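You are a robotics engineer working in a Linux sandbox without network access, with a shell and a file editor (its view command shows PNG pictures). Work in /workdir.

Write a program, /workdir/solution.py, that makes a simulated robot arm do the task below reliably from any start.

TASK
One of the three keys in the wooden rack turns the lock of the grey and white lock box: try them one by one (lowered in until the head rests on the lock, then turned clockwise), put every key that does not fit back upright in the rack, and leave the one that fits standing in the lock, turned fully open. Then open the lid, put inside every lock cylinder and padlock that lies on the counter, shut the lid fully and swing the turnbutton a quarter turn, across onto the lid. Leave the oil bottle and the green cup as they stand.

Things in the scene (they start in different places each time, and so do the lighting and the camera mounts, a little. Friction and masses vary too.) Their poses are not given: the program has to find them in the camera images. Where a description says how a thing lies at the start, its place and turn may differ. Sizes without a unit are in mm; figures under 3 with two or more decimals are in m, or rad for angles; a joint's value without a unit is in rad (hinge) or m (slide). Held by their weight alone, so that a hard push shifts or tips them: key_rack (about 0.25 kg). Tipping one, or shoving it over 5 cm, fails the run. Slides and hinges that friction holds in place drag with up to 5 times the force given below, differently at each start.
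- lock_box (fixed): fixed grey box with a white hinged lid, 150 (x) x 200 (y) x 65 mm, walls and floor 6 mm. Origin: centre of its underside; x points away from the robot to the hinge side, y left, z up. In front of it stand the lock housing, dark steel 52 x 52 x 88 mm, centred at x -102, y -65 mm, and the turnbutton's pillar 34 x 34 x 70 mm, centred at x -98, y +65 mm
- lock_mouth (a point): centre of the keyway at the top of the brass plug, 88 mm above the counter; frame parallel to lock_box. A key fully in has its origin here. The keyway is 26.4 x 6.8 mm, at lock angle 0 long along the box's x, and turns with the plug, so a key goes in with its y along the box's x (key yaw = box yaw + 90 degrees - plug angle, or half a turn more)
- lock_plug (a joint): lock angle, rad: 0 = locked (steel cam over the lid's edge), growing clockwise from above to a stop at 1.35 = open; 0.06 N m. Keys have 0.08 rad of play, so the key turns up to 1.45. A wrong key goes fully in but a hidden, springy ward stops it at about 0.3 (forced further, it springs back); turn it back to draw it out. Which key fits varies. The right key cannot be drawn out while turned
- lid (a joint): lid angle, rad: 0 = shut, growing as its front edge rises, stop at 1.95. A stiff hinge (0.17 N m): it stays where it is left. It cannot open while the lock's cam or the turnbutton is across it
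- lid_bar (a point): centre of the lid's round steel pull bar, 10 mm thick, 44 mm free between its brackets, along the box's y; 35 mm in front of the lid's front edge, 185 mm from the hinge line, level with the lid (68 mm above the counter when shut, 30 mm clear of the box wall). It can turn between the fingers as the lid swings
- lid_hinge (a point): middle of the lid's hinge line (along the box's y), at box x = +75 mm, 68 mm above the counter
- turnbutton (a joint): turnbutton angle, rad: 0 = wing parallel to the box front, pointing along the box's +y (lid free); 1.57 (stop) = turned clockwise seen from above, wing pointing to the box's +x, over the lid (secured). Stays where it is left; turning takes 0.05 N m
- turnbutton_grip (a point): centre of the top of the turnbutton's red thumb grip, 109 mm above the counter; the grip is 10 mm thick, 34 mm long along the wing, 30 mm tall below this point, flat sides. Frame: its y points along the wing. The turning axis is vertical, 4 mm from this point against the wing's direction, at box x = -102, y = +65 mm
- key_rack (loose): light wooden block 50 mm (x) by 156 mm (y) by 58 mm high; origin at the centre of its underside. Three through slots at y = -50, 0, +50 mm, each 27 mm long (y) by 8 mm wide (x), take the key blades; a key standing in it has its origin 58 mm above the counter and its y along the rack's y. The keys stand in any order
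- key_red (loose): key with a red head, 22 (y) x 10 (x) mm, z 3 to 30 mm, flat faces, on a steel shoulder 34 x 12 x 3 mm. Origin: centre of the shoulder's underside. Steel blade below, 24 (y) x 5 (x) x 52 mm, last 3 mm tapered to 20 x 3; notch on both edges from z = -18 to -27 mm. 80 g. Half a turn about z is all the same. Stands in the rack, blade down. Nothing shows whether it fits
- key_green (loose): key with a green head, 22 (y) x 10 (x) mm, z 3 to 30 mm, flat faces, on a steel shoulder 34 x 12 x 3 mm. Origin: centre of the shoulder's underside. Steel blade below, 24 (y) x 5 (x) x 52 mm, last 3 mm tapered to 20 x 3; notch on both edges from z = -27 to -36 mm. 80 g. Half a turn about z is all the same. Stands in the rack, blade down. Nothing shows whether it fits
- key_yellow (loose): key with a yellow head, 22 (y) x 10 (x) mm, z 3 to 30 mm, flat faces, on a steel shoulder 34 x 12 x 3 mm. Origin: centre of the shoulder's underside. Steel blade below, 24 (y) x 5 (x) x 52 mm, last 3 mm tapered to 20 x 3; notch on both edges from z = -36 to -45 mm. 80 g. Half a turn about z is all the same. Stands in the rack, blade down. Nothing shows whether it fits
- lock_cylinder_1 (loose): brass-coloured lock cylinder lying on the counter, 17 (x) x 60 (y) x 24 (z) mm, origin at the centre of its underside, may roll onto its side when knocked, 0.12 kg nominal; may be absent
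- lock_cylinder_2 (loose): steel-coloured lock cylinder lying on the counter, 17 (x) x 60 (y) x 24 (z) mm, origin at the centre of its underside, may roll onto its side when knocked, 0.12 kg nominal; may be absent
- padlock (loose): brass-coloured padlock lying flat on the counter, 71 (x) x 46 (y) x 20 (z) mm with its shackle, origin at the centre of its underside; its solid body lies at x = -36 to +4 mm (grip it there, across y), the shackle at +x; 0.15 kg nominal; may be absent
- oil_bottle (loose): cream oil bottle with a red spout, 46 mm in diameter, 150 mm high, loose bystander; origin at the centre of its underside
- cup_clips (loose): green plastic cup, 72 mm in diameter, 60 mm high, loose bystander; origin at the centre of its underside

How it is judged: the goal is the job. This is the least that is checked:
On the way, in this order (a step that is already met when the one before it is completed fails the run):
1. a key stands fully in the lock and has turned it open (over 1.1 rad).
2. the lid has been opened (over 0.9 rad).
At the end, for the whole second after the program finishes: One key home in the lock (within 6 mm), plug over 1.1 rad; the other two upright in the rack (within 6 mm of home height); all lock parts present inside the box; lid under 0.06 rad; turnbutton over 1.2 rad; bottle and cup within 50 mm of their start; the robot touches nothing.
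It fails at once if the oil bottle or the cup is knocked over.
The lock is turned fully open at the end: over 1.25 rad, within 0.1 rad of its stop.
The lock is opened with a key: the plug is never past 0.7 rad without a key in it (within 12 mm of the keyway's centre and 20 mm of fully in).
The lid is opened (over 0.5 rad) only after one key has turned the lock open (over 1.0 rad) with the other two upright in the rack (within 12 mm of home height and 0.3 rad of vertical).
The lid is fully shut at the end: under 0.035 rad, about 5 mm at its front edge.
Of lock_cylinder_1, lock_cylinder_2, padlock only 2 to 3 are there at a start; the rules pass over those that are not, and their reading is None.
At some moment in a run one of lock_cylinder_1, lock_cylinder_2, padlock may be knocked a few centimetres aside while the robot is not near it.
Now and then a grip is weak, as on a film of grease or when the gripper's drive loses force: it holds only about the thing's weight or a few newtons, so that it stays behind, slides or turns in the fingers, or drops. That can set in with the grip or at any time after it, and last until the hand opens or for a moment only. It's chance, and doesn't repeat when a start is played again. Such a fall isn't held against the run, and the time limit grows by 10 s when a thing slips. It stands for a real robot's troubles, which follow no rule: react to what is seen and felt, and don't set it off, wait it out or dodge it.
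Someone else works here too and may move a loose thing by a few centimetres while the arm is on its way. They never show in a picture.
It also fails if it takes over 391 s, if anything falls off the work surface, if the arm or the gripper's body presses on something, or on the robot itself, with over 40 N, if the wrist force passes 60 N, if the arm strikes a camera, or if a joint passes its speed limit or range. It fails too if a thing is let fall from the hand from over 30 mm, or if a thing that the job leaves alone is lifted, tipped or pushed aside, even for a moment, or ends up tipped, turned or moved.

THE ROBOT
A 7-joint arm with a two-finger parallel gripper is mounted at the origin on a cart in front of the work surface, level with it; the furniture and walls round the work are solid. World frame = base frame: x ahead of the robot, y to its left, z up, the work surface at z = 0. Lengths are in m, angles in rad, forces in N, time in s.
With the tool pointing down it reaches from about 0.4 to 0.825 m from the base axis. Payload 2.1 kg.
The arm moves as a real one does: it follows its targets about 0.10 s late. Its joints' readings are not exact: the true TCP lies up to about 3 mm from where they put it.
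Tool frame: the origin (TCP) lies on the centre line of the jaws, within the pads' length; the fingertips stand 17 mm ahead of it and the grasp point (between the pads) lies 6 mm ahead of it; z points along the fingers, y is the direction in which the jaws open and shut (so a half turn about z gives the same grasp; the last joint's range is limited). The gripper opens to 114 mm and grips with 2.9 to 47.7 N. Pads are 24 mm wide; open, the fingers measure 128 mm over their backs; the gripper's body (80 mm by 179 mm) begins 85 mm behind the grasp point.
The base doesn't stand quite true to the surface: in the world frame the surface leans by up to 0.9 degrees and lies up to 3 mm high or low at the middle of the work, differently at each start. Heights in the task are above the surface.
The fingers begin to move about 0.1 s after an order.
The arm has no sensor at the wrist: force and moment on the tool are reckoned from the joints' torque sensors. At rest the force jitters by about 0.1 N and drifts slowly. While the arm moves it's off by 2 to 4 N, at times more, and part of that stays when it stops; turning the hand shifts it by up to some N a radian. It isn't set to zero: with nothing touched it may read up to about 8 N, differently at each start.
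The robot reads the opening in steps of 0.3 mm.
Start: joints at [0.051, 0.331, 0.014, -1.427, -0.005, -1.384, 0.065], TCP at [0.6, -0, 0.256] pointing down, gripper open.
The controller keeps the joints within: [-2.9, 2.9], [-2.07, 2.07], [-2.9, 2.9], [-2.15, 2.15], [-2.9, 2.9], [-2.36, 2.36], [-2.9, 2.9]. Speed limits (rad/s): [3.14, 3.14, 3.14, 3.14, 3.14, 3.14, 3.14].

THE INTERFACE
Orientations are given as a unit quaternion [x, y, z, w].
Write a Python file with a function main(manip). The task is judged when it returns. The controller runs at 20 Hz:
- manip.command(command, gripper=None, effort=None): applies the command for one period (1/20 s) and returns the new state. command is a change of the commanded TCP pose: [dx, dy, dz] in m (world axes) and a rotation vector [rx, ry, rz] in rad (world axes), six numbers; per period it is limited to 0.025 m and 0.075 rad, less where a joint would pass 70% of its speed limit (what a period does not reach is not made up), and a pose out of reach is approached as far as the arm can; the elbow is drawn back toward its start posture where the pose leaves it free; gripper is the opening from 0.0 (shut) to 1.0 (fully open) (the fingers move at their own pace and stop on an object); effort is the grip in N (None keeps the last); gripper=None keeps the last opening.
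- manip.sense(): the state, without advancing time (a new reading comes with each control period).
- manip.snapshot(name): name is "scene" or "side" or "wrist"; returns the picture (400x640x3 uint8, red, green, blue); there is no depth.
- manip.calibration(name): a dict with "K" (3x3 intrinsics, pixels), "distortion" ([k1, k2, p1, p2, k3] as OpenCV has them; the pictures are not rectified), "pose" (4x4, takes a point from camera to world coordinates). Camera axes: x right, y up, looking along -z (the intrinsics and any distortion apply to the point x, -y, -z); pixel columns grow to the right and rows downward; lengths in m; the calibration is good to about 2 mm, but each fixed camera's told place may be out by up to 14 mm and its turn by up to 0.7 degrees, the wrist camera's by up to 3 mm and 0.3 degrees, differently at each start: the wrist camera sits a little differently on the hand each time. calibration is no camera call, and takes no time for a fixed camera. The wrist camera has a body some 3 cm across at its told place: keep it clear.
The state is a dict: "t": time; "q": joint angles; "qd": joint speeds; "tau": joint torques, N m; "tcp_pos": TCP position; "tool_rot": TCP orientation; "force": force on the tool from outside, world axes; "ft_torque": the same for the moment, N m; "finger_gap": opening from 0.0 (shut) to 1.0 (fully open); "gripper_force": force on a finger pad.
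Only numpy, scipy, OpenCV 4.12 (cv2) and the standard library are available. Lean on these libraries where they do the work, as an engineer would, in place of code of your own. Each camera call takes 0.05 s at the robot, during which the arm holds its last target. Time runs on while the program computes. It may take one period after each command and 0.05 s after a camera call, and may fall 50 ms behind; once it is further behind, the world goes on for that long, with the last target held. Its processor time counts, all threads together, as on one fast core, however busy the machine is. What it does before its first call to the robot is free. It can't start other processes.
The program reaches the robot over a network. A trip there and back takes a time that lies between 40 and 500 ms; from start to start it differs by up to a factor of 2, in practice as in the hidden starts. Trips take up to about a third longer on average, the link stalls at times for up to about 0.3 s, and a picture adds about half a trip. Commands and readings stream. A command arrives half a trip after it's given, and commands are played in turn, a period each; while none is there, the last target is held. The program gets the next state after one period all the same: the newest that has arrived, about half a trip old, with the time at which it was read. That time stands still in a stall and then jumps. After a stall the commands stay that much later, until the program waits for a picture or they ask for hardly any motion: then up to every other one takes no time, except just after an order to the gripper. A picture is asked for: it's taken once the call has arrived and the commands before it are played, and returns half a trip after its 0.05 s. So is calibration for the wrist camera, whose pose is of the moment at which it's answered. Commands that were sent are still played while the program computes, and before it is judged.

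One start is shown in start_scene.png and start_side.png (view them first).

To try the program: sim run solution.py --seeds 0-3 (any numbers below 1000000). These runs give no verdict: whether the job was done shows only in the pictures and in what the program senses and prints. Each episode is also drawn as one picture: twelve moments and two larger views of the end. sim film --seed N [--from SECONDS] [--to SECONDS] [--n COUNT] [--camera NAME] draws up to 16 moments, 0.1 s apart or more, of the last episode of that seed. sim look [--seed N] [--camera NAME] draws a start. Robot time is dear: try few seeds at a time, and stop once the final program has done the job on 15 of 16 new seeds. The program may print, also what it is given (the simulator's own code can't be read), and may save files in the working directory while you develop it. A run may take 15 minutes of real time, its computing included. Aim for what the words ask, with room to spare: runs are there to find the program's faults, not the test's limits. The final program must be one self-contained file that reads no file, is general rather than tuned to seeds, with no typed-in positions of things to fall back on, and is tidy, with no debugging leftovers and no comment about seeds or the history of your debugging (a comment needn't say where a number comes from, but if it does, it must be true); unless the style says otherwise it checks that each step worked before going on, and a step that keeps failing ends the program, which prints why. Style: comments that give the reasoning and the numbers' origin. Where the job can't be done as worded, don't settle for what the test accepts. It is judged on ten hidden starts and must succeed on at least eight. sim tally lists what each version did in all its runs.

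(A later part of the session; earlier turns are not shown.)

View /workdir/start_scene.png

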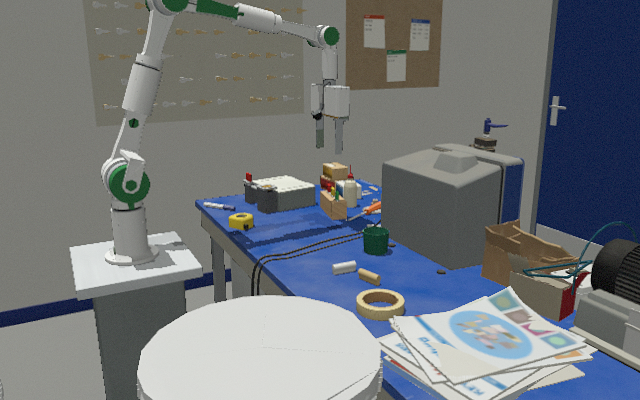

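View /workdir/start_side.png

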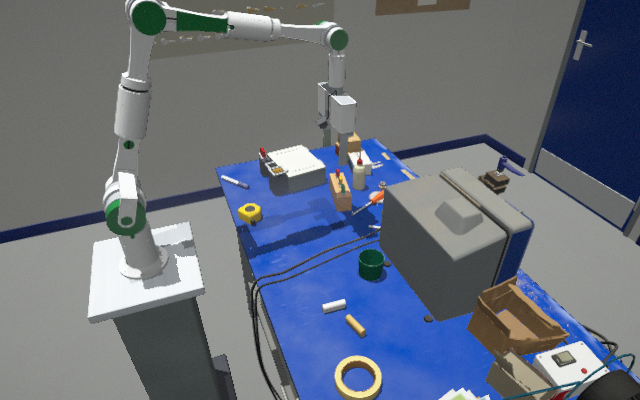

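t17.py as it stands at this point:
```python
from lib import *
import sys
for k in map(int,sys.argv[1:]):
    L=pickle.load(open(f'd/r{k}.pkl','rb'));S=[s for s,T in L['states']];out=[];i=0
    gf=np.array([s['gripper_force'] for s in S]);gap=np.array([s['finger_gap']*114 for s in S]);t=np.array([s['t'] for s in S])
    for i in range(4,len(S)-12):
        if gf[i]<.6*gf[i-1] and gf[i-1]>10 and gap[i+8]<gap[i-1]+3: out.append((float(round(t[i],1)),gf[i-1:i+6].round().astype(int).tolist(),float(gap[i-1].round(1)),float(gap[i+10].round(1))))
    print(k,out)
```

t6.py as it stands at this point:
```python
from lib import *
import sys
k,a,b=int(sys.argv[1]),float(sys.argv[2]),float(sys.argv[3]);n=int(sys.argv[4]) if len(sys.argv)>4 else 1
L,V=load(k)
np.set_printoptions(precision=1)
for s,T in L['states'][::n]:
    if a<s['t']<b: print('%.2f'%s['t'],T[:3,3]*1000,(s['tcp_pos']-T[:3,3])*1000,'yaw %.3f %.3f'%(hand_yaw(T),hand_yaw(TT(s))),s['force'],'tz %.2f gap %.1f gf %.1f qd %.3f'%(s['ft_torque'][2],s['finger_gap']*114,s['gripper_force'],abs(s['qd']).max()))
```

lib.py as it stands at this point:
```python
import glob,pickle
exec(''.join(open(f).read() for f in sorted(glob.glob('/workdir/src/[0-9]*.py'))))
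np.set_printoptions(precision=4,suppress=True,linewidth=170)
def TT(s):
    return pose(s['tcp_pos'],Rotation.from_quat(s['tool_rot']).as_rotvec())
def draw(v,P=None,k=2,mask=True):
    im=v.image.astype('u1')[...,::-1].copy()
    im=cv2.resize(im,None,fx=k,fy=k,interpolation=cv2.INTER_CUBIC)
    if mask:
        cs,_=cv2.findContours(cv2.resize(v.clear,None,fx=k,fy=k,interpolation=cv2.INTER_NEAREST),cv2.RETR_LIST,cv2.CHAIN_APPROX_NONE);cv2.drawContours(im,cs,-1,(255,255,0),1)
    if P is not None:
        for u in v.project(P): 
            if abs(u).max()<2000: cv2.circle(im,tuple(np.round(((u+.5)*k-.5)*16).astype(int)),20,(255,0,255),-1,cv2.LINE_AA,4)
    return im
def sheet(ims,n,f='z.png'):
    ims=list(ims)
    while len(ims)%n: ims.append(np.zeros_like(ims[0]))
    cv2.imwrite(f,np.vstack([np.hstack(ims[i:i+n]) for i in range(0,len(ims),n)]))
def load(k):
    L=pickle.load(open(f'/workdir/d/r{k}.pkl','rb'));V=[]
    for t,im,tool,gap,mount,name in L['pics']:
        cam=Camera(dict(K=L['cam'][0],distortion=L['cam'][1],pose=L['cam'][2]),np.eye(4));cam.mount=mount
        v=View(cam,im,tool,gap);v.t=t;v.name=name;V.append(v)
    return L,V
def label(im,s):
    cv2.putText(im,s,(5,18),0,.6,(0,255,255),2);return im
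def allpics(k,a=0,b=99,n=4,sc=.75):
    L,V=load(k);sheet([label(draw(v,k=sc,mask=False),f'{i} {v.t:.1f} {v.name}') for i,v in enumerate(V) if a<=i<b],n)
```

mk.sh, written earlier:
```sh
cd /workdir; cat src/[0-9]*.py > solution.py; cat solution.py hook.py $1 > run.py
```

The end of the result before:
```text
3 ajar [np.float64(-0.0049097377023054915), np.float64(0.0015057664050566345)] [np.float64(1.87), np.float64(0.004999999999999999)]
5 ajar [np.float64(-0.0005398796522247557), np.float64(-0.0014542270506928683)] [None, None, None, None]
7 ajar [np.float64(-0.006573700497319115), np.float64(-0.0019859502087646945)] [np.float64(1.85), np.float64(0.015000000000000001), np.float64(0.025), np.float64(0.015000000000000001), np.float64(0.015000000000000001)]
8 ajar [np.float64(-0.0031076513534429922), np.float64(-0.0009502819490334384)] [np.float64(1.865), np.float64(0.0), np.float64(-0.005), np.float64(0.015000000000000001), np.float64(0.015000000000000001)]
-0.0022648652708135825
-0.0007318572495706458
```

```bash
cd /workdir; sh mk.sh; time sim run run.py --seeds 0,1,3,5,6,7,8,9
```

```text
seed 0: ran (178.92 s, 0.64 s of it while the program computed)
  peaks (forces smoothed over 0.04 s; joint_speed as a share of its limit): {'wrist_N': 21.25, 'joint_speed': 0.64}; upsets: ['lock_cylinder_1 knocked at 52.8 s']
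  printed:
    [ 13.5 s] box at [0.559 0.308 0.005], yaw -0.19
    [ 17.2 s] rack at [ 0.601 -0.052  0.001], yaw -0.28
            feel lower_key 35.4 dist 67.0 58.7
    [ 44.8 s] the green key fits: lock open at 1.36 rad
    [ 60.9 s] lid open
    [ 68.3 s] on the counter: cylinder, cylinder, padlock
    [ 70.7 s] picking the cylinder at [ 0.518 -0.302], 27 mm clear
            feel pick_part 75.9 dist 40.0 28.1
            feel place_part 87.7 dist 43.0 37.3
    [ 96.0 s] picking the cylinder at [ 0.321 -0.351], 30 mm clear
            feel pick_part 102.1 dist 40.0 27.3
            feel place_part 113.2 dist 43.0 33.5
    [118.7 s] picking the padlock at [0.472 0.056], 30 mm clear
            feel pick_part 124.8 dist 40.0 30.0
            feel place_part 133.6 dist 43.0 35.7
    [142.9 s] on the counter: nothing
            feel shut_lid 158.2 dist 18.0 5.6
    [163.7 s] lid shut (-0.007 rad)
    [166.1 s] turnbutton at 0.39 rad
    [177.4 s] turnbutton at 1.56 rad
    [177.4 s] done
    log 11
seed 1: ran (149.87 s, 0.61 s of it while the program computed)
  peaks (forces smoothed over 0.04 s; joint_speed as a share of its limit): {'wrist_N': 26.48, 'joint_speed': 0.49}; upsets: ['lock_cylinder_2 knocked at 44.2 s']
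  printed:
    [ 12.9 s] box at [ 0.592  0.202 -0.001], yaw 0.19
    [ 16.1 s] rack at [ 0.583 -0.054  0.   ], yaw -0.15
            feel lower_key 32.2 dist 67.0 57.5
    [ 41.6 s] the red key fits: lock open at 1.36 rad
    [ 56.9 s] lid open
    [ 64.3 s] on the counter: cylinder, cylinder
    [ 66.4 s] picking the cylinder at [ 0.495 -0.371], 30 mm clear
            feel pick_part 73.6 dist 40.0 30.7
            feel place_part 84.6 dist 43.0 33.4
    [ 89.8 s] picking the cylinder at [0.477 0.036], 14 mm clear
            feel pick_part 96.7 dist 40.0 31.5
            feel place_part 105.6 dist 43.0 34.3
    [114.0 s] on the counter: nothing
            feel shut_lid 129.9 dist 18.0 10.9
    [135.6 s] lid shut (-0.003 rad)
    [137.9 s] turnbutton at 0.39 rad
    [148.4 s] turnbutton at 1.59 rad
    [148.4 s] done
    log 9
seed 3: ran (253.99 s, 0.46 s of it while the program computed)
  peaks (forces smoothed over 0.04 s; joint_speed as a share of its limit): {'wrist_N': 29.83, 'joint_speed': 0.56}; upsets: ['lock_cylinder_1 was moved 25 mm at 14.8 s', 'padlock knocked at 36.8 s']
  printed:
    [ 13.1 s] box at [ 0.536  0.286 -0.002], yaw 0.04
    [ 17.2 s] rack at [ 0.623  0.075 -0.001], yaw -0.30
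            feel lower_key 33.5 dist 67.0 57.6
            feel lower_key 50.7 dist 67.0 58.5
    [ 53.6 s] the red key doesn't fit and is back in the rack
            feel lower_key 69.4 dist 67.0 58.0
            feel draw_key 76.7 dist 46.2 22.4
    [ 76.7 s] the key caught on the way out
            feel lower_key 89.3 dist 67.0 59.5
    [ 92.0 s] the green key doesn't fit and is back in the rack
            feel lower_key 107.7 dist 67.0 56.8
    [117.3 s] the yellow key fits: lock open at 1.36 rad
    [133.5 s] lid open
    [140.9 s] on the counter: cylinder, cylinder, padlock
    [143.5 s] picking the cylinder at [ 0.522 -0.347], 30 mm clear
            feel pick_part 149.6 dist 40.0 28.6
            feel place_part 161.1 dist 43.0 33.3
    [166.7 s] picking the cylinder at [ 0.434 -0.06 ], 30 mm clear
            feel pick_part 172.7 dist 40.0 30.8
            feel place_part 182.0 dist 43.0 34.6
    [188.6 s] picking the padlock at [ 0.414 -0.284], 30 mm clear
            feel pick_part 196.0 dist 40.0 29.3
            feel place_part 206.7 dist 43.0 33.8
    [215.9 s] on the counter: nothing
            feel shut_lid 232.6 dist 18.0 10.2
    [238.3 s] lid shut (-0.003 rad)
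    [241.1 s] turnbutton at 0.24 rad
    [252.4 s] turnbutton at 1.62 rad
    [252.4 s] done
    log 12
seed 5: ran (153.43 s, 0.69 s of it while the program computed)
  peaks (forces smoothed over 0.04 s; joint_speed as a share of its limit): {'wrist_N': 26.6, 'joint_speed': 0.51}; upsets: ['lock_cylinder_2 knocked at 61.9 s']
  printed:
    [ 13.0 s] box at [0.559 0.284 0.001], yaw -0.08
    [ 16.4 s] rack at [ 0.569  0.023 -0.002], yaw -0.02
            feel lower_key 32.6 dist 67.0 59.4
    [ 41.7 s] the green key fits: lock open at 1.35 rad
    [ 57.1 s] lid open
    [ 64.8 s] on the counter: cylinder, cylinder
    [ 67.3 s] picking the cylinder at [ 0.477 -0.381], 30 mm clear
            feel pick_part 73.4 dist 40.0 26.9
            feel place_part 84.8 dist 43.0 32.3
    [ 93.0 s] picking the cylinder at [ 0.576 -0.48 ], 30 mm clear
            feel pick_part 97.8 dist 40.0 27.8
            feel place_part 109.0 dist 43.0 35.5
    [117.5 s] on the counter: nothing
            feel shut_lid 132.8 dist 18.0 11.4
    [138.3 s] lid shut (-0.007 rad)
    [140.4 s] turnbutton at 0.06 rad
    [151.9 s] turnbutton at 1.62 rad
    [151.9 s] done
    log 10
seed 6: ran (129.57 s, 0.71 s of it while the program computed)
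  peaks (forces smoothed over 0.04 s; joint_speed as a share of its limit): {'wrist_N': 18.25, 'joint_speed': 0.54}; upsets: ['lock_cylinder_1 knocked at 21.8 s']
  printed:
    [ 12.7 s] box at [0.545 0.237 0.005], yaw -0.04
    [ 15.6 s] rack at [0.615 0.019 0.003], yaw 0.02
            feel lower_key 31.5 dist 67.0 58.9
            feel lower_key 49.0 dist 67.0 61.2
    [ 51.5 s] the green key doesn't fit and is back in the rack
            feel lower_key 67.0 dist 67.0 58.7
            feel lower_key 83.8 dist 67.0 59.8
    [ 86.2 s] the red key doesn't fit and is back in the rack
            feel lower_key 101.7 dist 67.0 57.0
    [115.3 s] rack at [0.61  0.019 0.003], yaw 0.02
    [119.5 s] rack at [0.61  0.019 0.003], yaw 0.02
    [123.9 s] rack at [0.61  0.019 0.003], yaw 0.02
    [128.0 s] rack at [0.61  0.019 0.003], yaw 0.02
    [128.0 s] giving up: the rack can't be measured from close by
    log 13
seed 7: ran (243.8 s, 0.65 s of it while the program computed)
  peaks (forces smoothed over 0.04 s; joint_speed as a share of its limit): {'wrist_N': 20.82, 'joint_speed': 0.54}; upsets: ['lock_cylinder_2 knocked at 33.3 s']
  printed:
    [ 13.4 s] box at [0.573 0.321 0.005], yaw -0.10
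    [ 17.0 s] rack at [0.507 0.102 0.002], yaw -0.21
            feel lower_key 32.9 dist 67.0 58.4
            feel lower_key 50.3 dist 67.0 60.2
    [ 52.8 s] the green key doesn't fit and is back in the rack
            feel lower_key 68.7 dist 67.0 57.5
            feel lower_key 85.0 dist 67.0 58.3
    [ 87.9 s] the red key doesn't fit and is back in the rack
            feel lower_key 103.5 dist 67.0 57.8
    [112.6 s] the yellow key fits: lock open at 1.35 rad
    [127.8 s] lid open
    [135.3 s] on the counter: cylinder, cylinder, padlock
    [137.8 s] picking the cylinder at [ 0.379 -0.377], 30 mm clear
            feel pick_part 143.0 dist 40.0 28.7
            feel place_part 154.8 dist 43.0 35.4
    [162.2 s] picking the cylinder at [ 0.521 -0.38 ], 30 mm clear
            feel pick_part 168.2 dist 40.0 26.3
            feel place_part 179.3 dist 43.0 33.3
    [185.4 s] picking the padlock at [ 0.442 -0.09 ], 30 mm clear
            feel pick_part 191.0 dist 40.0 29.6
            feel place_part 200.1 dist 43.0 35.7
    [209.2 s] on the counter: nothing
            feel shut_lid 223.9 dist 18.0 4.8
    [229.3 s] lid shut (-0.008 rad)
    [231.3 s] turnbutton at 0.18 rad
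    [242.3 s] turnbutton at 1.59 rad
    [242.3 s] done
    log 15
seed 8: ran (177.73 s, 0.43 s of it while the program computed)
  peaks (forces smoothed over 0.04 s; joint_speed as a share of its limit): {'wrist_N': 32.88, 'joint_speed': 0.51}; upsets: ['padlock knocked at 22.8 s', 'lock_cylinder_1 was moved 16 mm at 98.7 s']
  printed:
    [ 12.8 s] box at [ 0.565  0.223 -0.001], yaw 0.12
    [ 15.4 s] rack at [ 0.629  0.005 -0.   ], yaw 0.16
            feel lower_key 31.2 dist 67.0 58.1
            feel lower_key 48.0 dist 67.0 60.1
    [ 50.6 s] the green key doesn't fit and is back in the rack
            feel lower_key 66.0 dist 67.0 58.0
    [ 74.8 s] the yellow key fits: lock open at 1.35 rad
    [ 90.2 s] lid open
    [ 97.5 s] on the counter: cylinder, padlock
    [100.2 s] picking the cylinder at [ 0.348 -0.388], 30 mm clear
            feel pick_part 105.2 dist 40.0 31.2
            feel place_part 116.3 dist 43.0 34.5
    [121.3 s] picking the padlock at [0.528 0.071], 6 mm clear
            feel pick_part 126.5 dist 40.0 30.4
            feel place_part 133.6 dist 43.0 35.6
    [142.1 s] on the counter: nothing
            feel shut_lid 157.6 dist 18.0 9.5
    [163.0 s] lid shut (-0.006 rad)
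    [165.5 s] turnbutton at 0.12 rad
    [176.2 s] turnbutton at 1.62 rad
    [176.2 s] done
    log 14
seed 9: ran (154.86 s, 1.07 s of it while the program computed)
  peaks (forces smoothed over 0.04 s; joint_speed as a share of its limit): {'wrist_N': 20.48, 'joint_speed': 0.52}; upsets: ['padlock knocked at 43.3 s', 'lock_cylinder_2 was moved 22 mm at 69.3 s']
  printed:
    [ 12.9 s] box at [ 0.567  0.253 -0.002], yaw 0.12
    [ 19.7 s] rack at [ 0.61 -0.05 -0.  ], yaw -0.15
            feel lower_key 36.5 dist 67.0 63.8
    [ 45.7 s] the red key fits: lock open at 1.35 rad
    [ 61.0 s] lid open
    [ 68.3 s] on the counter: cylinder, padlock, padlock
    [ 72.1 s] picking the cylinder at [ 0.49  -0.366], 30 mm clear
            feel pick_part 77.3 dist 40.0 30.7
            feel place_part 88.0 dist 43.0 34.2
    [ 94.4 s] picking the padlock at [0.394 0.011], 30 mm clear
            feel pick_part 99.0 dist 40.0 32.3
            feel place_part 107.4 dist 43.0 35.5
    [116.2 s] on the counter: padlock
    [127.1 s] on the counter: padlock
    [138.3 s] on the counter: padlock
    [149.1 s] on the counter: padlock
    [153.3 s] giving up: a lock part can't be stowed
    log 16
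seed 0 drawn, picture: /workdir/pics/film_21_0.png
seed 1 drawn, picture: /workdir/pics/film_21_1.png
seed 3 drawn, picture: /workdir/pics/film_21_3.png
seed 5 drawn, picture: /workdir/pics/film_21_5.png
seed 6 drawn, picture: /workdir/pics/film_21_6.png
seed 7 drawn, picture: /workdir/pics/film_21_7.png
seed 8 drawn, picture: /workdir/pics/film_21_8.png
seed 9 drawn, picture: /workdir/pics/film_21_9.png
8 run

real	7m26.548s
user	0m0.027s
sys	0m0.004s
```

```bash
cd /workdir; python3 t17.py 9 10 11 12 13 14 15 16; python3 t6.py 13 101.5 113 3; python3 t6.py 16 35 38 3; python3 -c "
from lib import *
L,V=load(13);L2,V2=load(16)
sheet([label(draw(v,k=.75),f'{v.t:.1f} {v.name}') for v in V[-10:-6]+V2[4:16]],4)"
```

View /workdir/z.png

```text
9 []
10 []
11 []
12 []
13 []
14 []
15 []
16 [(27.7, [47, 19, 18, 18, 18, 18, 18], 9.8, 10.1)]
101.58 [440.6 176.3 113.6] [ 0.2 -0.3  4.5] yaw -0.037 -0.037 [-1.4  1.5  8.6] tz -0.41 gap 9.8 gf 47.0 qd 0.003
101.72 [440.7 176.3 118.7] [ 0.1 -0.3 -0.7] yaw -0.037 -0.037 [-1.5  2.2 12.2] tz -0.46 gap 9.8 gf 47.0 qd 0.008
101.88 [440.7 176.3 118.7] [ 0.2 -0.3 -0.7] yaw -0.071 -0.032 [-2.9  1.7 14.8] tz -0.53 gap 9.8 gf 47.0 qd 0.059
102.03 [440.7 176.5 118.7] [ 0.1 -0.4 -0.7] yaw -0.178 -0.031 [-1.7  2.1 10.5] tz -0.49 gap 9.8 gf 47.0 qd 0.016
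102.17 [440.7 176.6 118.7] [ 0.1 -0.5 -0.6] yaw -0.242 -0.034 [-0.   2.   7.1] tz -0.34 gap 9.8 gf 47.0 qd 0.351
102.33 [440.7 176.6 118.7] [ 0.1 -0.2 -0.6] yaw -0.244 -0.118 [3.1 3.9 3.6] tz -0.37 gap 9.8 gf 47.0 qd 0.693
102.47 [440.7 176.6 118.7] [ 0.1 -0.1 -0.6] yaw -0.244 -0.205 [3.3 3.3 3.6] tz -0.27 gap 9.8 gf 47.0 qd 0.360
102.60 [440.7 176.6 118.7] [ 0.1 -0.  -0.5] yaw -0.244 -0.231 [2.1 4.4 2. ] tz -0.55 gap 9.8 gf 47.0 qd 0.082
102.78 [440.7 176.6 118.7] [ 0.1 -0.  -0.5] yaw -0.244 -0.238 [ 2.5  4.  -0.3] tz -0.51 gap 9.8 gf 47.0 qd 0.017
102.92 [440.7 176.6 118.7] [ 0.1 -0.1 -0.5] yaw -0.244 -0.242 [ 4.   4.3 -2.1] tz -0.45 gap 9.8 gf 47.0 qd 0.016
103.07 [440.7 176.6 118.7] [ 0.1 -0.1 -0.5] yaw -0.244 -0.244 [ 4.   4.5 -2.2] tz -0.46 gap 9.8 gf 47.0 qd 0.010
103.22 [440.7 176.6 118.7] [ 0.1 -0.1 -0.5] yaw -0.245 -0.245 [ 4.3  4.7 -1.6] tz -0.45 gap 9.8 gf 47.0 qd 0.004
103.38 [440.7 176.6 118.7] [ 0.1 -0.2 -0.5] yaw -0.281 -0.246 [ 4.2  4.8 -1.3] tz -0.48 gap 9.8 gf 47.0 qd 0.008
103.52 [440.8 176.8 118.7] [ 0.1 -0.3 -0.5] yaw -0.376 -0.259 [ 4.9  3.4 -3.1] tz -0.22 gap 9.8 gf 47.0 qd 0.233
103.67 [440.8 176.9 118.7] [ 0.  -0.4 -0.5] yaw -0.481 -0.319 [ 4.5  2.7 -1.6] tz -0.13 gap 9.8 gf 47.0 qd 0.575
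103.81 [440.9 177.  118.7] [ 0.  -0.4 -0.5] yaw -0.538 -0.410 [ 5.7  2.1 -0.2] tz 0.03 gap 9.8 gf 47.0 qd 0.693
103.87 [440.9 177.  118.7] [ 0.  -0.3 -0.5] yaw -0.544 -0.450 [ 5.7  2.  -0.7] tz 0.06 gap 9.8 gf 47.0 qd 0.638
104.12 [440.9 177.  118.7] [ 0.1 -0.2 -0.5] yaw -0.544 -0.542 [ 4.9  2.5 -1.3] tz -0.12 gap 9.8 gf 47.0 qd 0.063
104.28 [440.9 177.  118.7] [ 0.1 -0.2 -0.5] yaw -0.544 -0.546 [ 5.9  2.4 -1.7] tz -0.04 gap 9.8 gf 47.0 qd 0.007
104.41 [440.9 177.  118.7] [ 0.1 -0.2 -0.5] yaw -0.544 -0.547 [ 5.7  2.4 -1.3] tz -0.06 gap 9.8 gf 47.0 qd 0.002
104.58 [440.9 177.  118.7] [ 0.1 -0.2 -0.5] yaw -0.532 -0.547 [ 5.8  2.5 -1.2] tz -0.07 gap 9.8 gf 47.0 qd 0.008
104.72 [440.8 176.9 118.7] [ 0.1 -0.1 -0.5] yaw -0.487 -0.546 [ 5.5  2.8 -0.5] tz -0.14 gap 9.8 gf 47.0 qd 0.019
104.88 [440.8 176.8 118.7] [ 0.2 -0.1 -0.5] yaw -0.408 -0.533 [5.1 3.2 1.2] tz -0.27 gap 9.8 gf 47.0 qd 0.188
105.03 [440.7 176.7 118.7] [ 0.  -0.3 -0.4] yaw -0.302 -0.484 [ 3.4  2.6 -1.1] tz -0.32 gap 9.8 gf 47.0 qd 0.419
105.17 [440.7 176.5 118.7] [ 0.2 -0.  -0.3] yaw -0.186 -0.417 [ 4.7  2.8 -0.6] tz -0.25 gap 9.8 gf 47.0 qd 0.641
105.33 [440.7 176.4 118.7] [ 0.4  0.4 -0.1] yaw -0.081 -0.314 [ 3.8  3.7 -1.8] tz -0.50 gap 9.8 gf 47.0 qd 0.733
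105.47 [440.7 176.2 118.7] [ 0.3  0.4 -0.1] yaw -0.001 -0.200 [ 2.3  2.9 -2.8] tz -0.53 gap 9.8 gf 47.0 qd 0.731
105.63 [440.7 176.2 118.7] [ 0.3  0.3 -0.1] yaw 0.043 -0.090 [ 2.   4.  -1.3] tz -0.67 gap 9.8 gf 47.0 qd 0.601
105.77 [440.7 176.2 118.7] [ 0.3  0.3 -0.1] yaw 0.056 -0.021 [ 1.6  5.  -0.4] tz -0.81 gap 9.8 gf 47.0 qd 0.418
105.87 [440.7 176.2 118.7] [ 0.3  0.2 -0.1] yaw 0.045 0.015 [ 2.   5.2 -0.9] tz -0.80 gap 9.8 gf 47.0 qd 0.302
106.08 [440.7 176.3 118.7] [ 0.2  0.1 -0.1] yaw -0.017 0.048 [ 1.4  5.8 -2.2] tz -0.96 gap 9.8 gf 47.0 qd 0.036
106.22 [440.7 176.3 118.7] [ 0.2  0.  -0.1] yaw -0.044 0.041 [ 1.8  4.9 -2.6] tz -0.77 gap 9.8 gf 47.0 qd 0.216
106.37 [440.7 176.3 118.7] [ 0.1 -0.5  0.2] yaw -0.044 -0.009 [ 4.7  5.4 -0.8] tz -0.45 gap 9.8 gf 47.0 qd 0.369
106.53 [440.7 176.3 118.7] [ 0.  -0.8  0.3] yaw -0.044 -0.041 [ 3.2  5.4 -2.6] tz -0.70 gap 9.8 gf 47.0 qd 0.013
106.67 [440.7 176.3 118.7] [ 0.  -0.8  0.3] yaw -0.044 -0.041 [ 3.6  5.  -2.9] tz -0.64 gap 9.8 gf 47.0 qd 0.005
106.82 [440.7 176.3 120.7] [-0.  -0.8 -1.7] yaw -0.044 -0.041 [ 3.8  5.1 -2.6] tz -0.61 gap 9.8 gf 47.0 qd 0.004
106.97 [440.8 176.3 123.7] [-0.1 -0.8 -4.7] yaw -0.044 -0.041 [ 3.9  5.1 -3. ] tz -0.59 gap 9.8 gf 47.0 qd 0.004
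107.12 [440.8 176.3 126.7] [-0.1 -0.8 -6.2] yaw -0.044 -0.041 [ 4.9  4.7 -3.2] tz -0.44 gap 9.8 gf 47.0 qd 0.045
107.28 [440.8 176.3 129.7] [-0.1 -0.8 -5.9] yaw -0.044 -0.041 [ 4.8  4.7 -2.8] tz -0.46 gap 9.8 gf 47.0 qd 0.046
107.42 [440.9 176.3 132.7] [-0.2 -0.8 -6.1] yaw -0.044 -0.041 [ 4.7  4.2 -3.7] tz -0.44 gap 9.8 gf 47.0 qd 0.047
107.58 [440.9 176.3 135.7] [-0.2 -0.8 -6. ] yaw -0.044 -0.041 [ 4.   3.9 -3.4] tz -0.52 gap 9.8 gf 47.0 qd 0.045
107.73 [441.  176.3 138.7] [-0.2 -0.8 -6. ] yaw -0.044 -0.041 [ 5.3  4.4 -3.3] tz -0.39 gap 9.8 gf 47.0 qd 0.046
107.87 [441.  176.3 141.7] [-0.2 -0.8 -6.4] yaw -0.044 -0.041 [ 4.5  4.3 -3.5] tz -0.47 gap 9.8 gf 47.0 qd 0.045
108.02 [441.1 176.2 144.7] [-0.2 -0.8 -6.4] yaw -0.044 -0.041 [ 5.4  4.9 -2.3] tz -0.42 gap 9.8 gf 47.0 qd 0.046
108.18 [441.1 176.2 147.7] [-0.3 -0.8 -6.1] yaw -0.044 -0.041 [ 5.4  5.1 -3.1] tz -0.42 gap 9.8 gf 47.0 qd 0.046
108.32 [441.1 176.2 150.7] [-0.3 -0.8 -6.4] yaw -0.044 -0.041 [ 4.6  4.3 -2.6] tz -0.44 gap 9.8 gf 47.0 qd 0.047
108.48 [441.2 176.2 153.7] [-0.3 -0.9 -6.1] yaw -0.044 -0.041 [ 5.2  4.8 -4. ] tz -0.42 gap 9.8 gf 47.0 qd 0.046
108.62 [441.2 176.2 156.7] [-0.4 -0.9 -6.3] yaw -0.044 -0.041 [ 4.   4.9 -3. ] tz -0.59 gap 9.8 gf 47.0 qd 0.045
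108.78 [441.3 176.2 159.7] [-0.4 -0.9 -6.4] yaw -0.044 -0.041 [ 3.   4.8 -3.4] tz -0.69 gap 9.8 gf 47.0 qd 0.047
108.92 [441.3 176.2 162.7] [-0.5 -0.9 -6.4] yaw -0.044 -0.041 [ 4.4  3.  -2. ] tz -0.28 gap 9.8 gf 47.0 qd 0.045
109.07 [441.3 176.2 163.9] [-0.5 -0.9 -4.8] yaw -0.044 -0.041 [ 4.3  2.7 -2.6] tz -0.24 gap 9.8 gf 47.0 qd 0.045
109.22 [441.3 176.2 163.9] [-0.4 -0.9 -2. ] yaw -0.044 -0.041 [ 4.9  3.9 -2.8] tz -0.30 gap 9.8 gf 47.0 qd 0.021
109.38 [441.3 176.2 163.9] [-0.4 -0.9 -1.7] yaw -0.044 -0.041 [ 5.2  4.5 -2.3] tz -0.33 gap 9.8 gf 47.0 qd 0.001
109.52 [441.4 176.2 166.2] [-0.5 -0.9 -4. ] yaw -0.044 -0.041 [ 5.3  4.5 -2.5] tz -0.33 gap 9.8 gf 47.0 qd 0.001
109.67 [441.6 176.2 182. ] [ -0.7  -0.9 -19.7] yaw -0.044 -0.041 [ 5.3  4.3 -2.9] tz -0.33 gap 9.8 gf 47.0 qd 0.016
109.80 [441.8 176.1 193.6] [ -1.5  -1.  -25.8] yaw -0.044 -0.041 [ 4.8  6.8 -1.9] tz -0.70 gap 9.8 gf 47.0 qd 0.593
109.96 [441.9 176.  193.9] [-5.  -1.5 -9.9] yaw -0.043 -0.041 [-1.2  3.6 -2.8] tz -0.60 gap 9.8 gf 47.0 qd 0.171
110.12 [443.3 174.1 193.6] [-3.1  2.  -0.7] yaw -0.028 -0.042 [-0.8  2.6 -1.9] tz -0.43 gap 9.8 gf 47.0 qd 0.018
110.28 [447.4 168.8 192.9] [-6.6  7.4  0.8] yaw 0.014 -0.036 [-0.7  3.5 -0.6] tz -0.49 gap 9.8 gf 47.0 qd 0.121
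110.42 [454.8 159.  191.4] [-11.5  14.1   3.1] yaw 0.093 -0.014 [-3.1  4.6  0.7] tz -0.91 gap 9.8 gf 47.0 qd 0.319
110.58 [465.8 144.6 189.3] [-16.6  20.9   4.4] yaw 0.207 0.043 [-2.5  5.1 -1. ] tz -0.86 gap 9.8 gf 47.0 qd 0.660
110.72 [479.9 126.1 186.5] [-21.7  27.6   5.5] yaw 0.355 0.137 [-2.5  5.4 -0.6] tz -0.85 gap 9.8 gf 47.0 qd 0.984
110.87 [496.5 104.3 183.3] [-26.7  34.3   6.5] yaw 0.529 0.257 [-2.3  4.6  0.3] tz -0.64 gap 9.8 gf 47.0 qd 1.256
111.03 [514.6  80.6 179.8] [-28.7  36.5   6.9] yaw 0.718 0.422 [-2.9  5.5 -1. ] tz -0.73 gap 9.8 gf 47.0 qd 1.485
111.14 [533.   56.4 176.2] [-33.7  42.3   8. ] yaw 0.911 0.559 [-4.6  6.5 -0.4] tz -0.99 gap 9.8 gf 47.0 qd 1.586
111.33 [550.7  33.2 172.7] [-28.1  35.    7. ] yaw 1.096 0.802 [-6.6  4.2 -1.1] tz -1.07 gap 9.8 gf 47.0 qd 1.625
111.47 [566.6  12.5 169.6] [-26.5  33.3   6.7] yaw 1.262 0.985 [-5.8  3.8 -0.1] tz -0.75 gap 9.8 gf 47.0 qd 1.588
111.62 [579.7  -4.8 167.1] [-22.7  28.    5.9] yaw 1.399 1.167 [-7.6  1.6  0.3] tz -1.05 gap 9.8 gf 47.0 qd 1.399
111.78 [589.5 -17.7 165.2] [-17.   19.6   4.8] yaw 1.502 1.327 [-7.5  4.6 -2.3] tz -0.61 gap 9.8 gf 47.0 qd 1.089
111.92 [595.8 -25.9 163.9] [-12.4  12.1   3.9] yaw 1.568 1.441 [-11.    2.5  -1.3] tz -1.09 gap 9.8 gf 47.0 qd 0.818
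112.06 [598.9 -30.  163.3] [-7.9  6.2  3. ] yaw 1.600 1.521 [-8.8  1.7 -0. ] tz -0.80 gap 9.8 gf 47.0 qd 0.569
112.22 [599.7 -31.  163.2] [-3.  -0.3  2. ] yaw 1.609 1.581 [-9.7  0.9  0.1] tz -0.90 gap 9.8 gf 47.0 qd 0.253
112.38 [599.7 -31.  163.2] [-0.8 -1.6  1.1] yaw 1.609 1.603 [-8.2  1.8 -0.4] tz -0.63 gap 9.8 gf 47.0 qd 0.072
112.52 [599.7 -31.  163.2] [-0.3 -1.1  0.5] yaw 1.609 1.608 [-7.5  0.7 -0.1] tz -0.71 gap 9.8 gf 47.0 qd 0.008
112.67 [599.7 -31.  163.2] [-0.1 -0.3  0.2] yaw 1.609 1.610 [-8.4 -0.  -0.1] tz -0.91 gap 9.8 gf 47.0 qd 0.009
112.82 [599.7 -31.  163.2] [0.1 0.8 0. ] yaw 1.609 1.611 [-7.8 -0.6 -0.7] tz -0.91 gap 9.8 gf 47.0 qd 0.013
112.97 [599.7 -31.  163.2] [ 0.1  0.5 -0. ] yaw 1.609 1.610 [-7.7  0.2 -0.4] tz -0.79 gap 9.8 gf 47.0 qd 0.017
35.02 [472.8 177.2 115.3] [0.  0.  2.1] yaw 0.121 0.121 [ 1.4 -1.2 -2.2] tz 0.01 gap 10.1 gf 17.8 qd 0.027
35.19 [472.8 177.2 114.1] [0.1 0.  1.8] yaw 0.121 0.121 [-1.  -1.3 -2.4] tz 0.16 gap 10.1 gf 17.8 qd 0.017
35.32 [472.8 177.2 112.9] [0.1 0.1 2.1] yaw 0.121 0.121 [-1.9 -1.  -2.8] tz 0.19 gap 10.1 gf 17.8 qd 0.017
35.48 [472.7 177.2 111.7] [0.1 0.1 1.9] yaw 0.121 0.121 [-2.  -0.6 -1.9] tz 0.16 gap 10.1 gf 17.8 qd 0.019
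35.62 [472.7 177.2 110.5] [0.1 0.  2. ] yaw 0.121 0.121 [-1.5 -1.1 -1.5] tz 0.17 gap 10.1 gf 17.8 qd 0.018
35.77 [472.7 177.2 109.3] [0.1 0.  2.4] yaw 0.121 0.121 [-1.7 -0.5  0.5] tz 0.12 gap 10.1 gf 17.8 qd 0.003
35.94 [472.7 177.2 108.1] [0.3 0.1 2.5] yaw 0.121 0.122 [-2.5  0.9  0.6] tz 0.07 gap 10.1 gf 17.8 qd 0.025
36.07 [472.7 177.2 106.9] [0.3 0.1 2.4] yaw 0.121 0.121 [-2.3 -0.1  0.4] tz 0.15 gap 10.1 gf 17.8 qd 0.025
36.22 [472.7 177.2 105.7] [0.4 0.1 2.2] yaw 0.121 0.121 [-0.7  0.8  0.6] tz -0.03 gap 10.1 gf 17.8 qd 0.021
36.38 [472.7 177.2 104.5] [0.4 0.1 2.3] yaw 0.121 0.121 [-1.8  0.8  4.2] tz 0.04 gap 10.1 gf 18.0 qd 0.004
36.45 [472.7 177.2 105.5] [0.4 0.1 1.2] yaw 0.121 0.121 [-2.4  0.4  5.5] tz 0.09 gap 10.1 gf 18.0 qd 0.004
36.67 [472.7 177.2 107.3] [ 0.4  0.1 -1. ] yaw 0.109 0.122 [-2.1  1.2  9.5] tz 0.05 gap 10.1 gf 17.9 qd 0.001
36.83 [472.7 177.3 107.3] [ 0.4 -0.1 -1. ] yaw 0.019 0.122 [-2.2  1.2  9.7] tz 0.03 gap 10.1 gf 17.8 qd 0.001
36.97 [472.7 177.5 107.3] [ 0.4 -0.2 -1. ] yaw -0.072 0.121 [-2.   1.3  9. ] tz 0.04 gap 10.1 gf 17.8 qd 0.020
37.13 [472.7 177.5 107.3] [ 0.3 -0.2 -0.9] yaw -0.084 0.070 [-1.8 -0.1  7.5] tz 0.16 gap 10.1 gf 17.4 qd 0.606
37.28 [472.7 177.5 107.3] [ 0.1 -0.4 -0.9] yaw -0.084 -0.025 [0.2 0.4 5.3] tz 0.16 gap 10.1 gf 17.8 qd 0.525
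37.44 [472.7 177.5 107.3] [ 0.1 -0.3 -0.9] yaw -0.084 -0.068 [ 0.5 -0.3  5.1] tz 0.17 gap 10.1 gf 17.8 qd 0.067
37.58 [472.7 177.5 107.3] [ 0.1 -0.3 -0.9] yaw -0.084 -0.071 [ 0.4 -0.2  4.9] tz 0.16 gap 10.1 gf 17.8 qd 0.009
37.74 [472.7 177.5 107.3] [ 0.1 -0.3 -0.9] yaw -0.084 -0.072 [0.6 0.  4.6] tz 0.14 gap 10.1 gf 17.8 qd 0.003
37.88 [472.7 177.5 107.3] [ 0.1 -0.4 -0.9] yaw -0.120 -0.072 [ 0.8 -0.2  4.7] tz 0.13 gap 10.1 gf 17.8 qd 0.007
```

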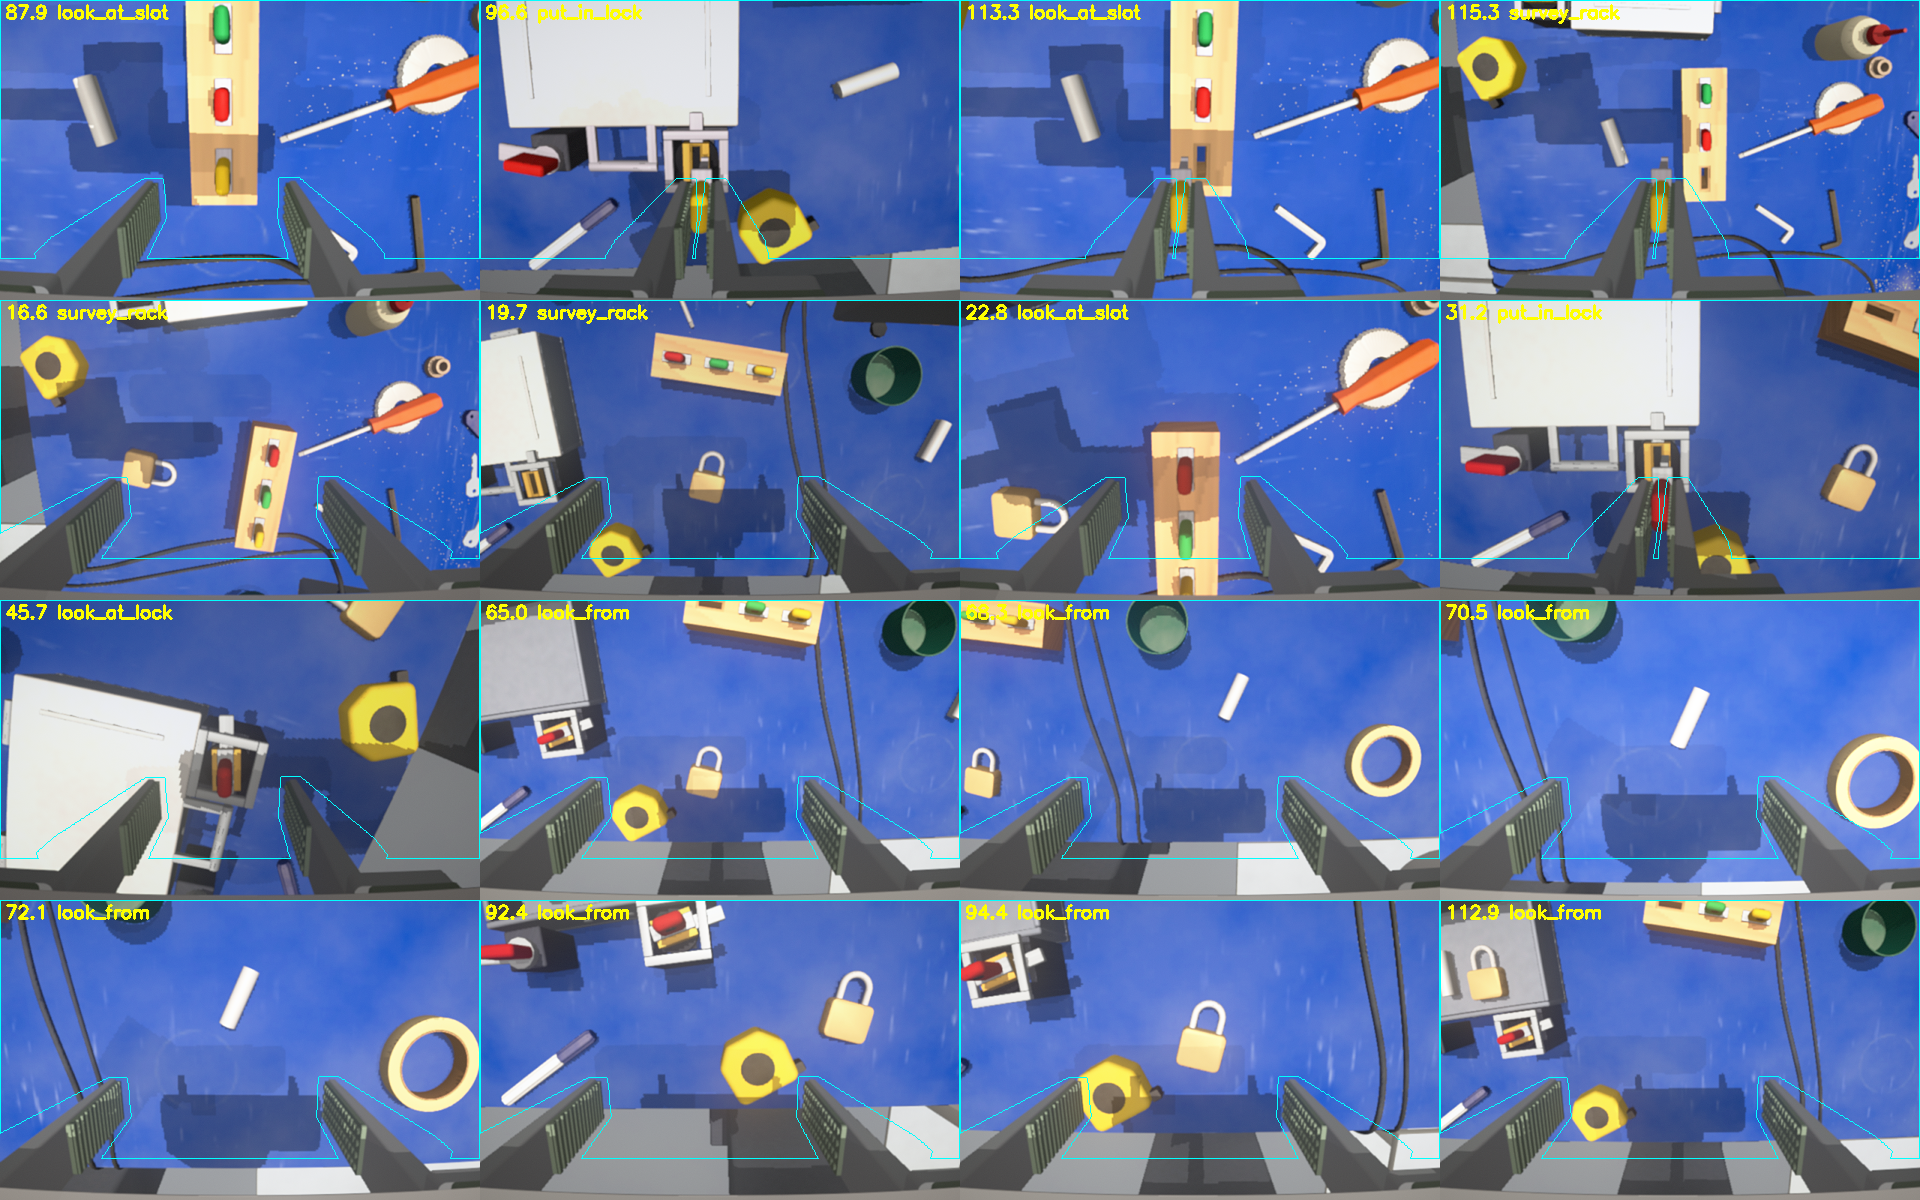

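```bash
cd /workdir; cat > t19.py <<'E'
from lib import *
import sys
for k in map(int,sys.argv[1:]):
    L=pickle.load(open(f'd/r{k}.pkl','rb'));S=L['states']
    y=np.array([hand_yaw(T) for s,T in S]);held=np.array([0.07<s['finger_gap']<.13 and .1<T[2,3]<.135 and T[1,3]>.15 for s,T in S]);P=np.array([T[:3,3] for s,T in S])
    ends=[i for i in range(8,len(S)-1) if held[i] and abs(y[i]-y[i-7])<1e-9 and abs(y[i+1]-y[i])>1e-9]
    for a,b in zip(ends,ends[1:]):
        if abs(y[a]-y[b]-.3)<.01:
            f=lambda i:np.array([S[i][0]['ft_torque'][2],S[i][0]['tau'][6],S[i][0]['finger_gap']*114,hand_yaw(TT(S[i][0]))-y[i]])
            nxt=y[b+6]<y[b]
            print(k,round(S[b][0]['t'],1),'fits ' if nxt else 'wrong',f(b)-f(a),S[b][0]['gripper_force'].__round__())
E
python3 t19.py 3 5 6 7 8 9 10 11 12 13 14 15 16
```

```text
3 48.7 fits  [-0.1645 -0.2139  0.     -0.0029] 47
6 36.0 wrong [0.7853 0.8195 1.1486 0.001 ] 47
6 71.7 wrong [0.955  1.1142 1.1486 0.0008] 48
7 40.9 fits  [ 0.0235 -0.0309  0.     -0.0017] 47
8 36.8 wrong [ 0.9064  0.9941  1.4358 -0.0123] 47
8 73.0 fits  [ 0.0846  0.1637  0.     -0.0031] 47
10 35.0 fits  [-0.1955 -0.303   0.     -0.0019] 47
11 38.0 fits  [-0.1376 -0.1468  0.     -0.0027] 47
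12 36.1 wrong [ 0.8506  0.9633  1.1486 -0.0011] 48
12 72.2 wrong [0.9291 1.0211 1.1486 0.0008] 48
12 110.3 fits  [-0.0424 -0.0772  0.     -0.002 ] 47
13 34.2 wrong [ 1.3119  1.3328  1.1486 -0.0023] 48
13 69.6 wrong [1.357  1.4811 1.1486 0.    ] 48
13 104.4 wrong [ 0.4203  0.419   0.     -0.0013] 47
15 35.5 wrong [ 0.7088  0.6783  1.1486 -0.0003] 48
15 71.3 wrong [ 0.995   0.9117  1.1486 -0.0006] 47
15 105.8 fits  [-0.0303 -0.062   0.     -0.0036] 47
16 39.0 fits  [ 0.1771  0.1317  0.     -0.0005] 18
```

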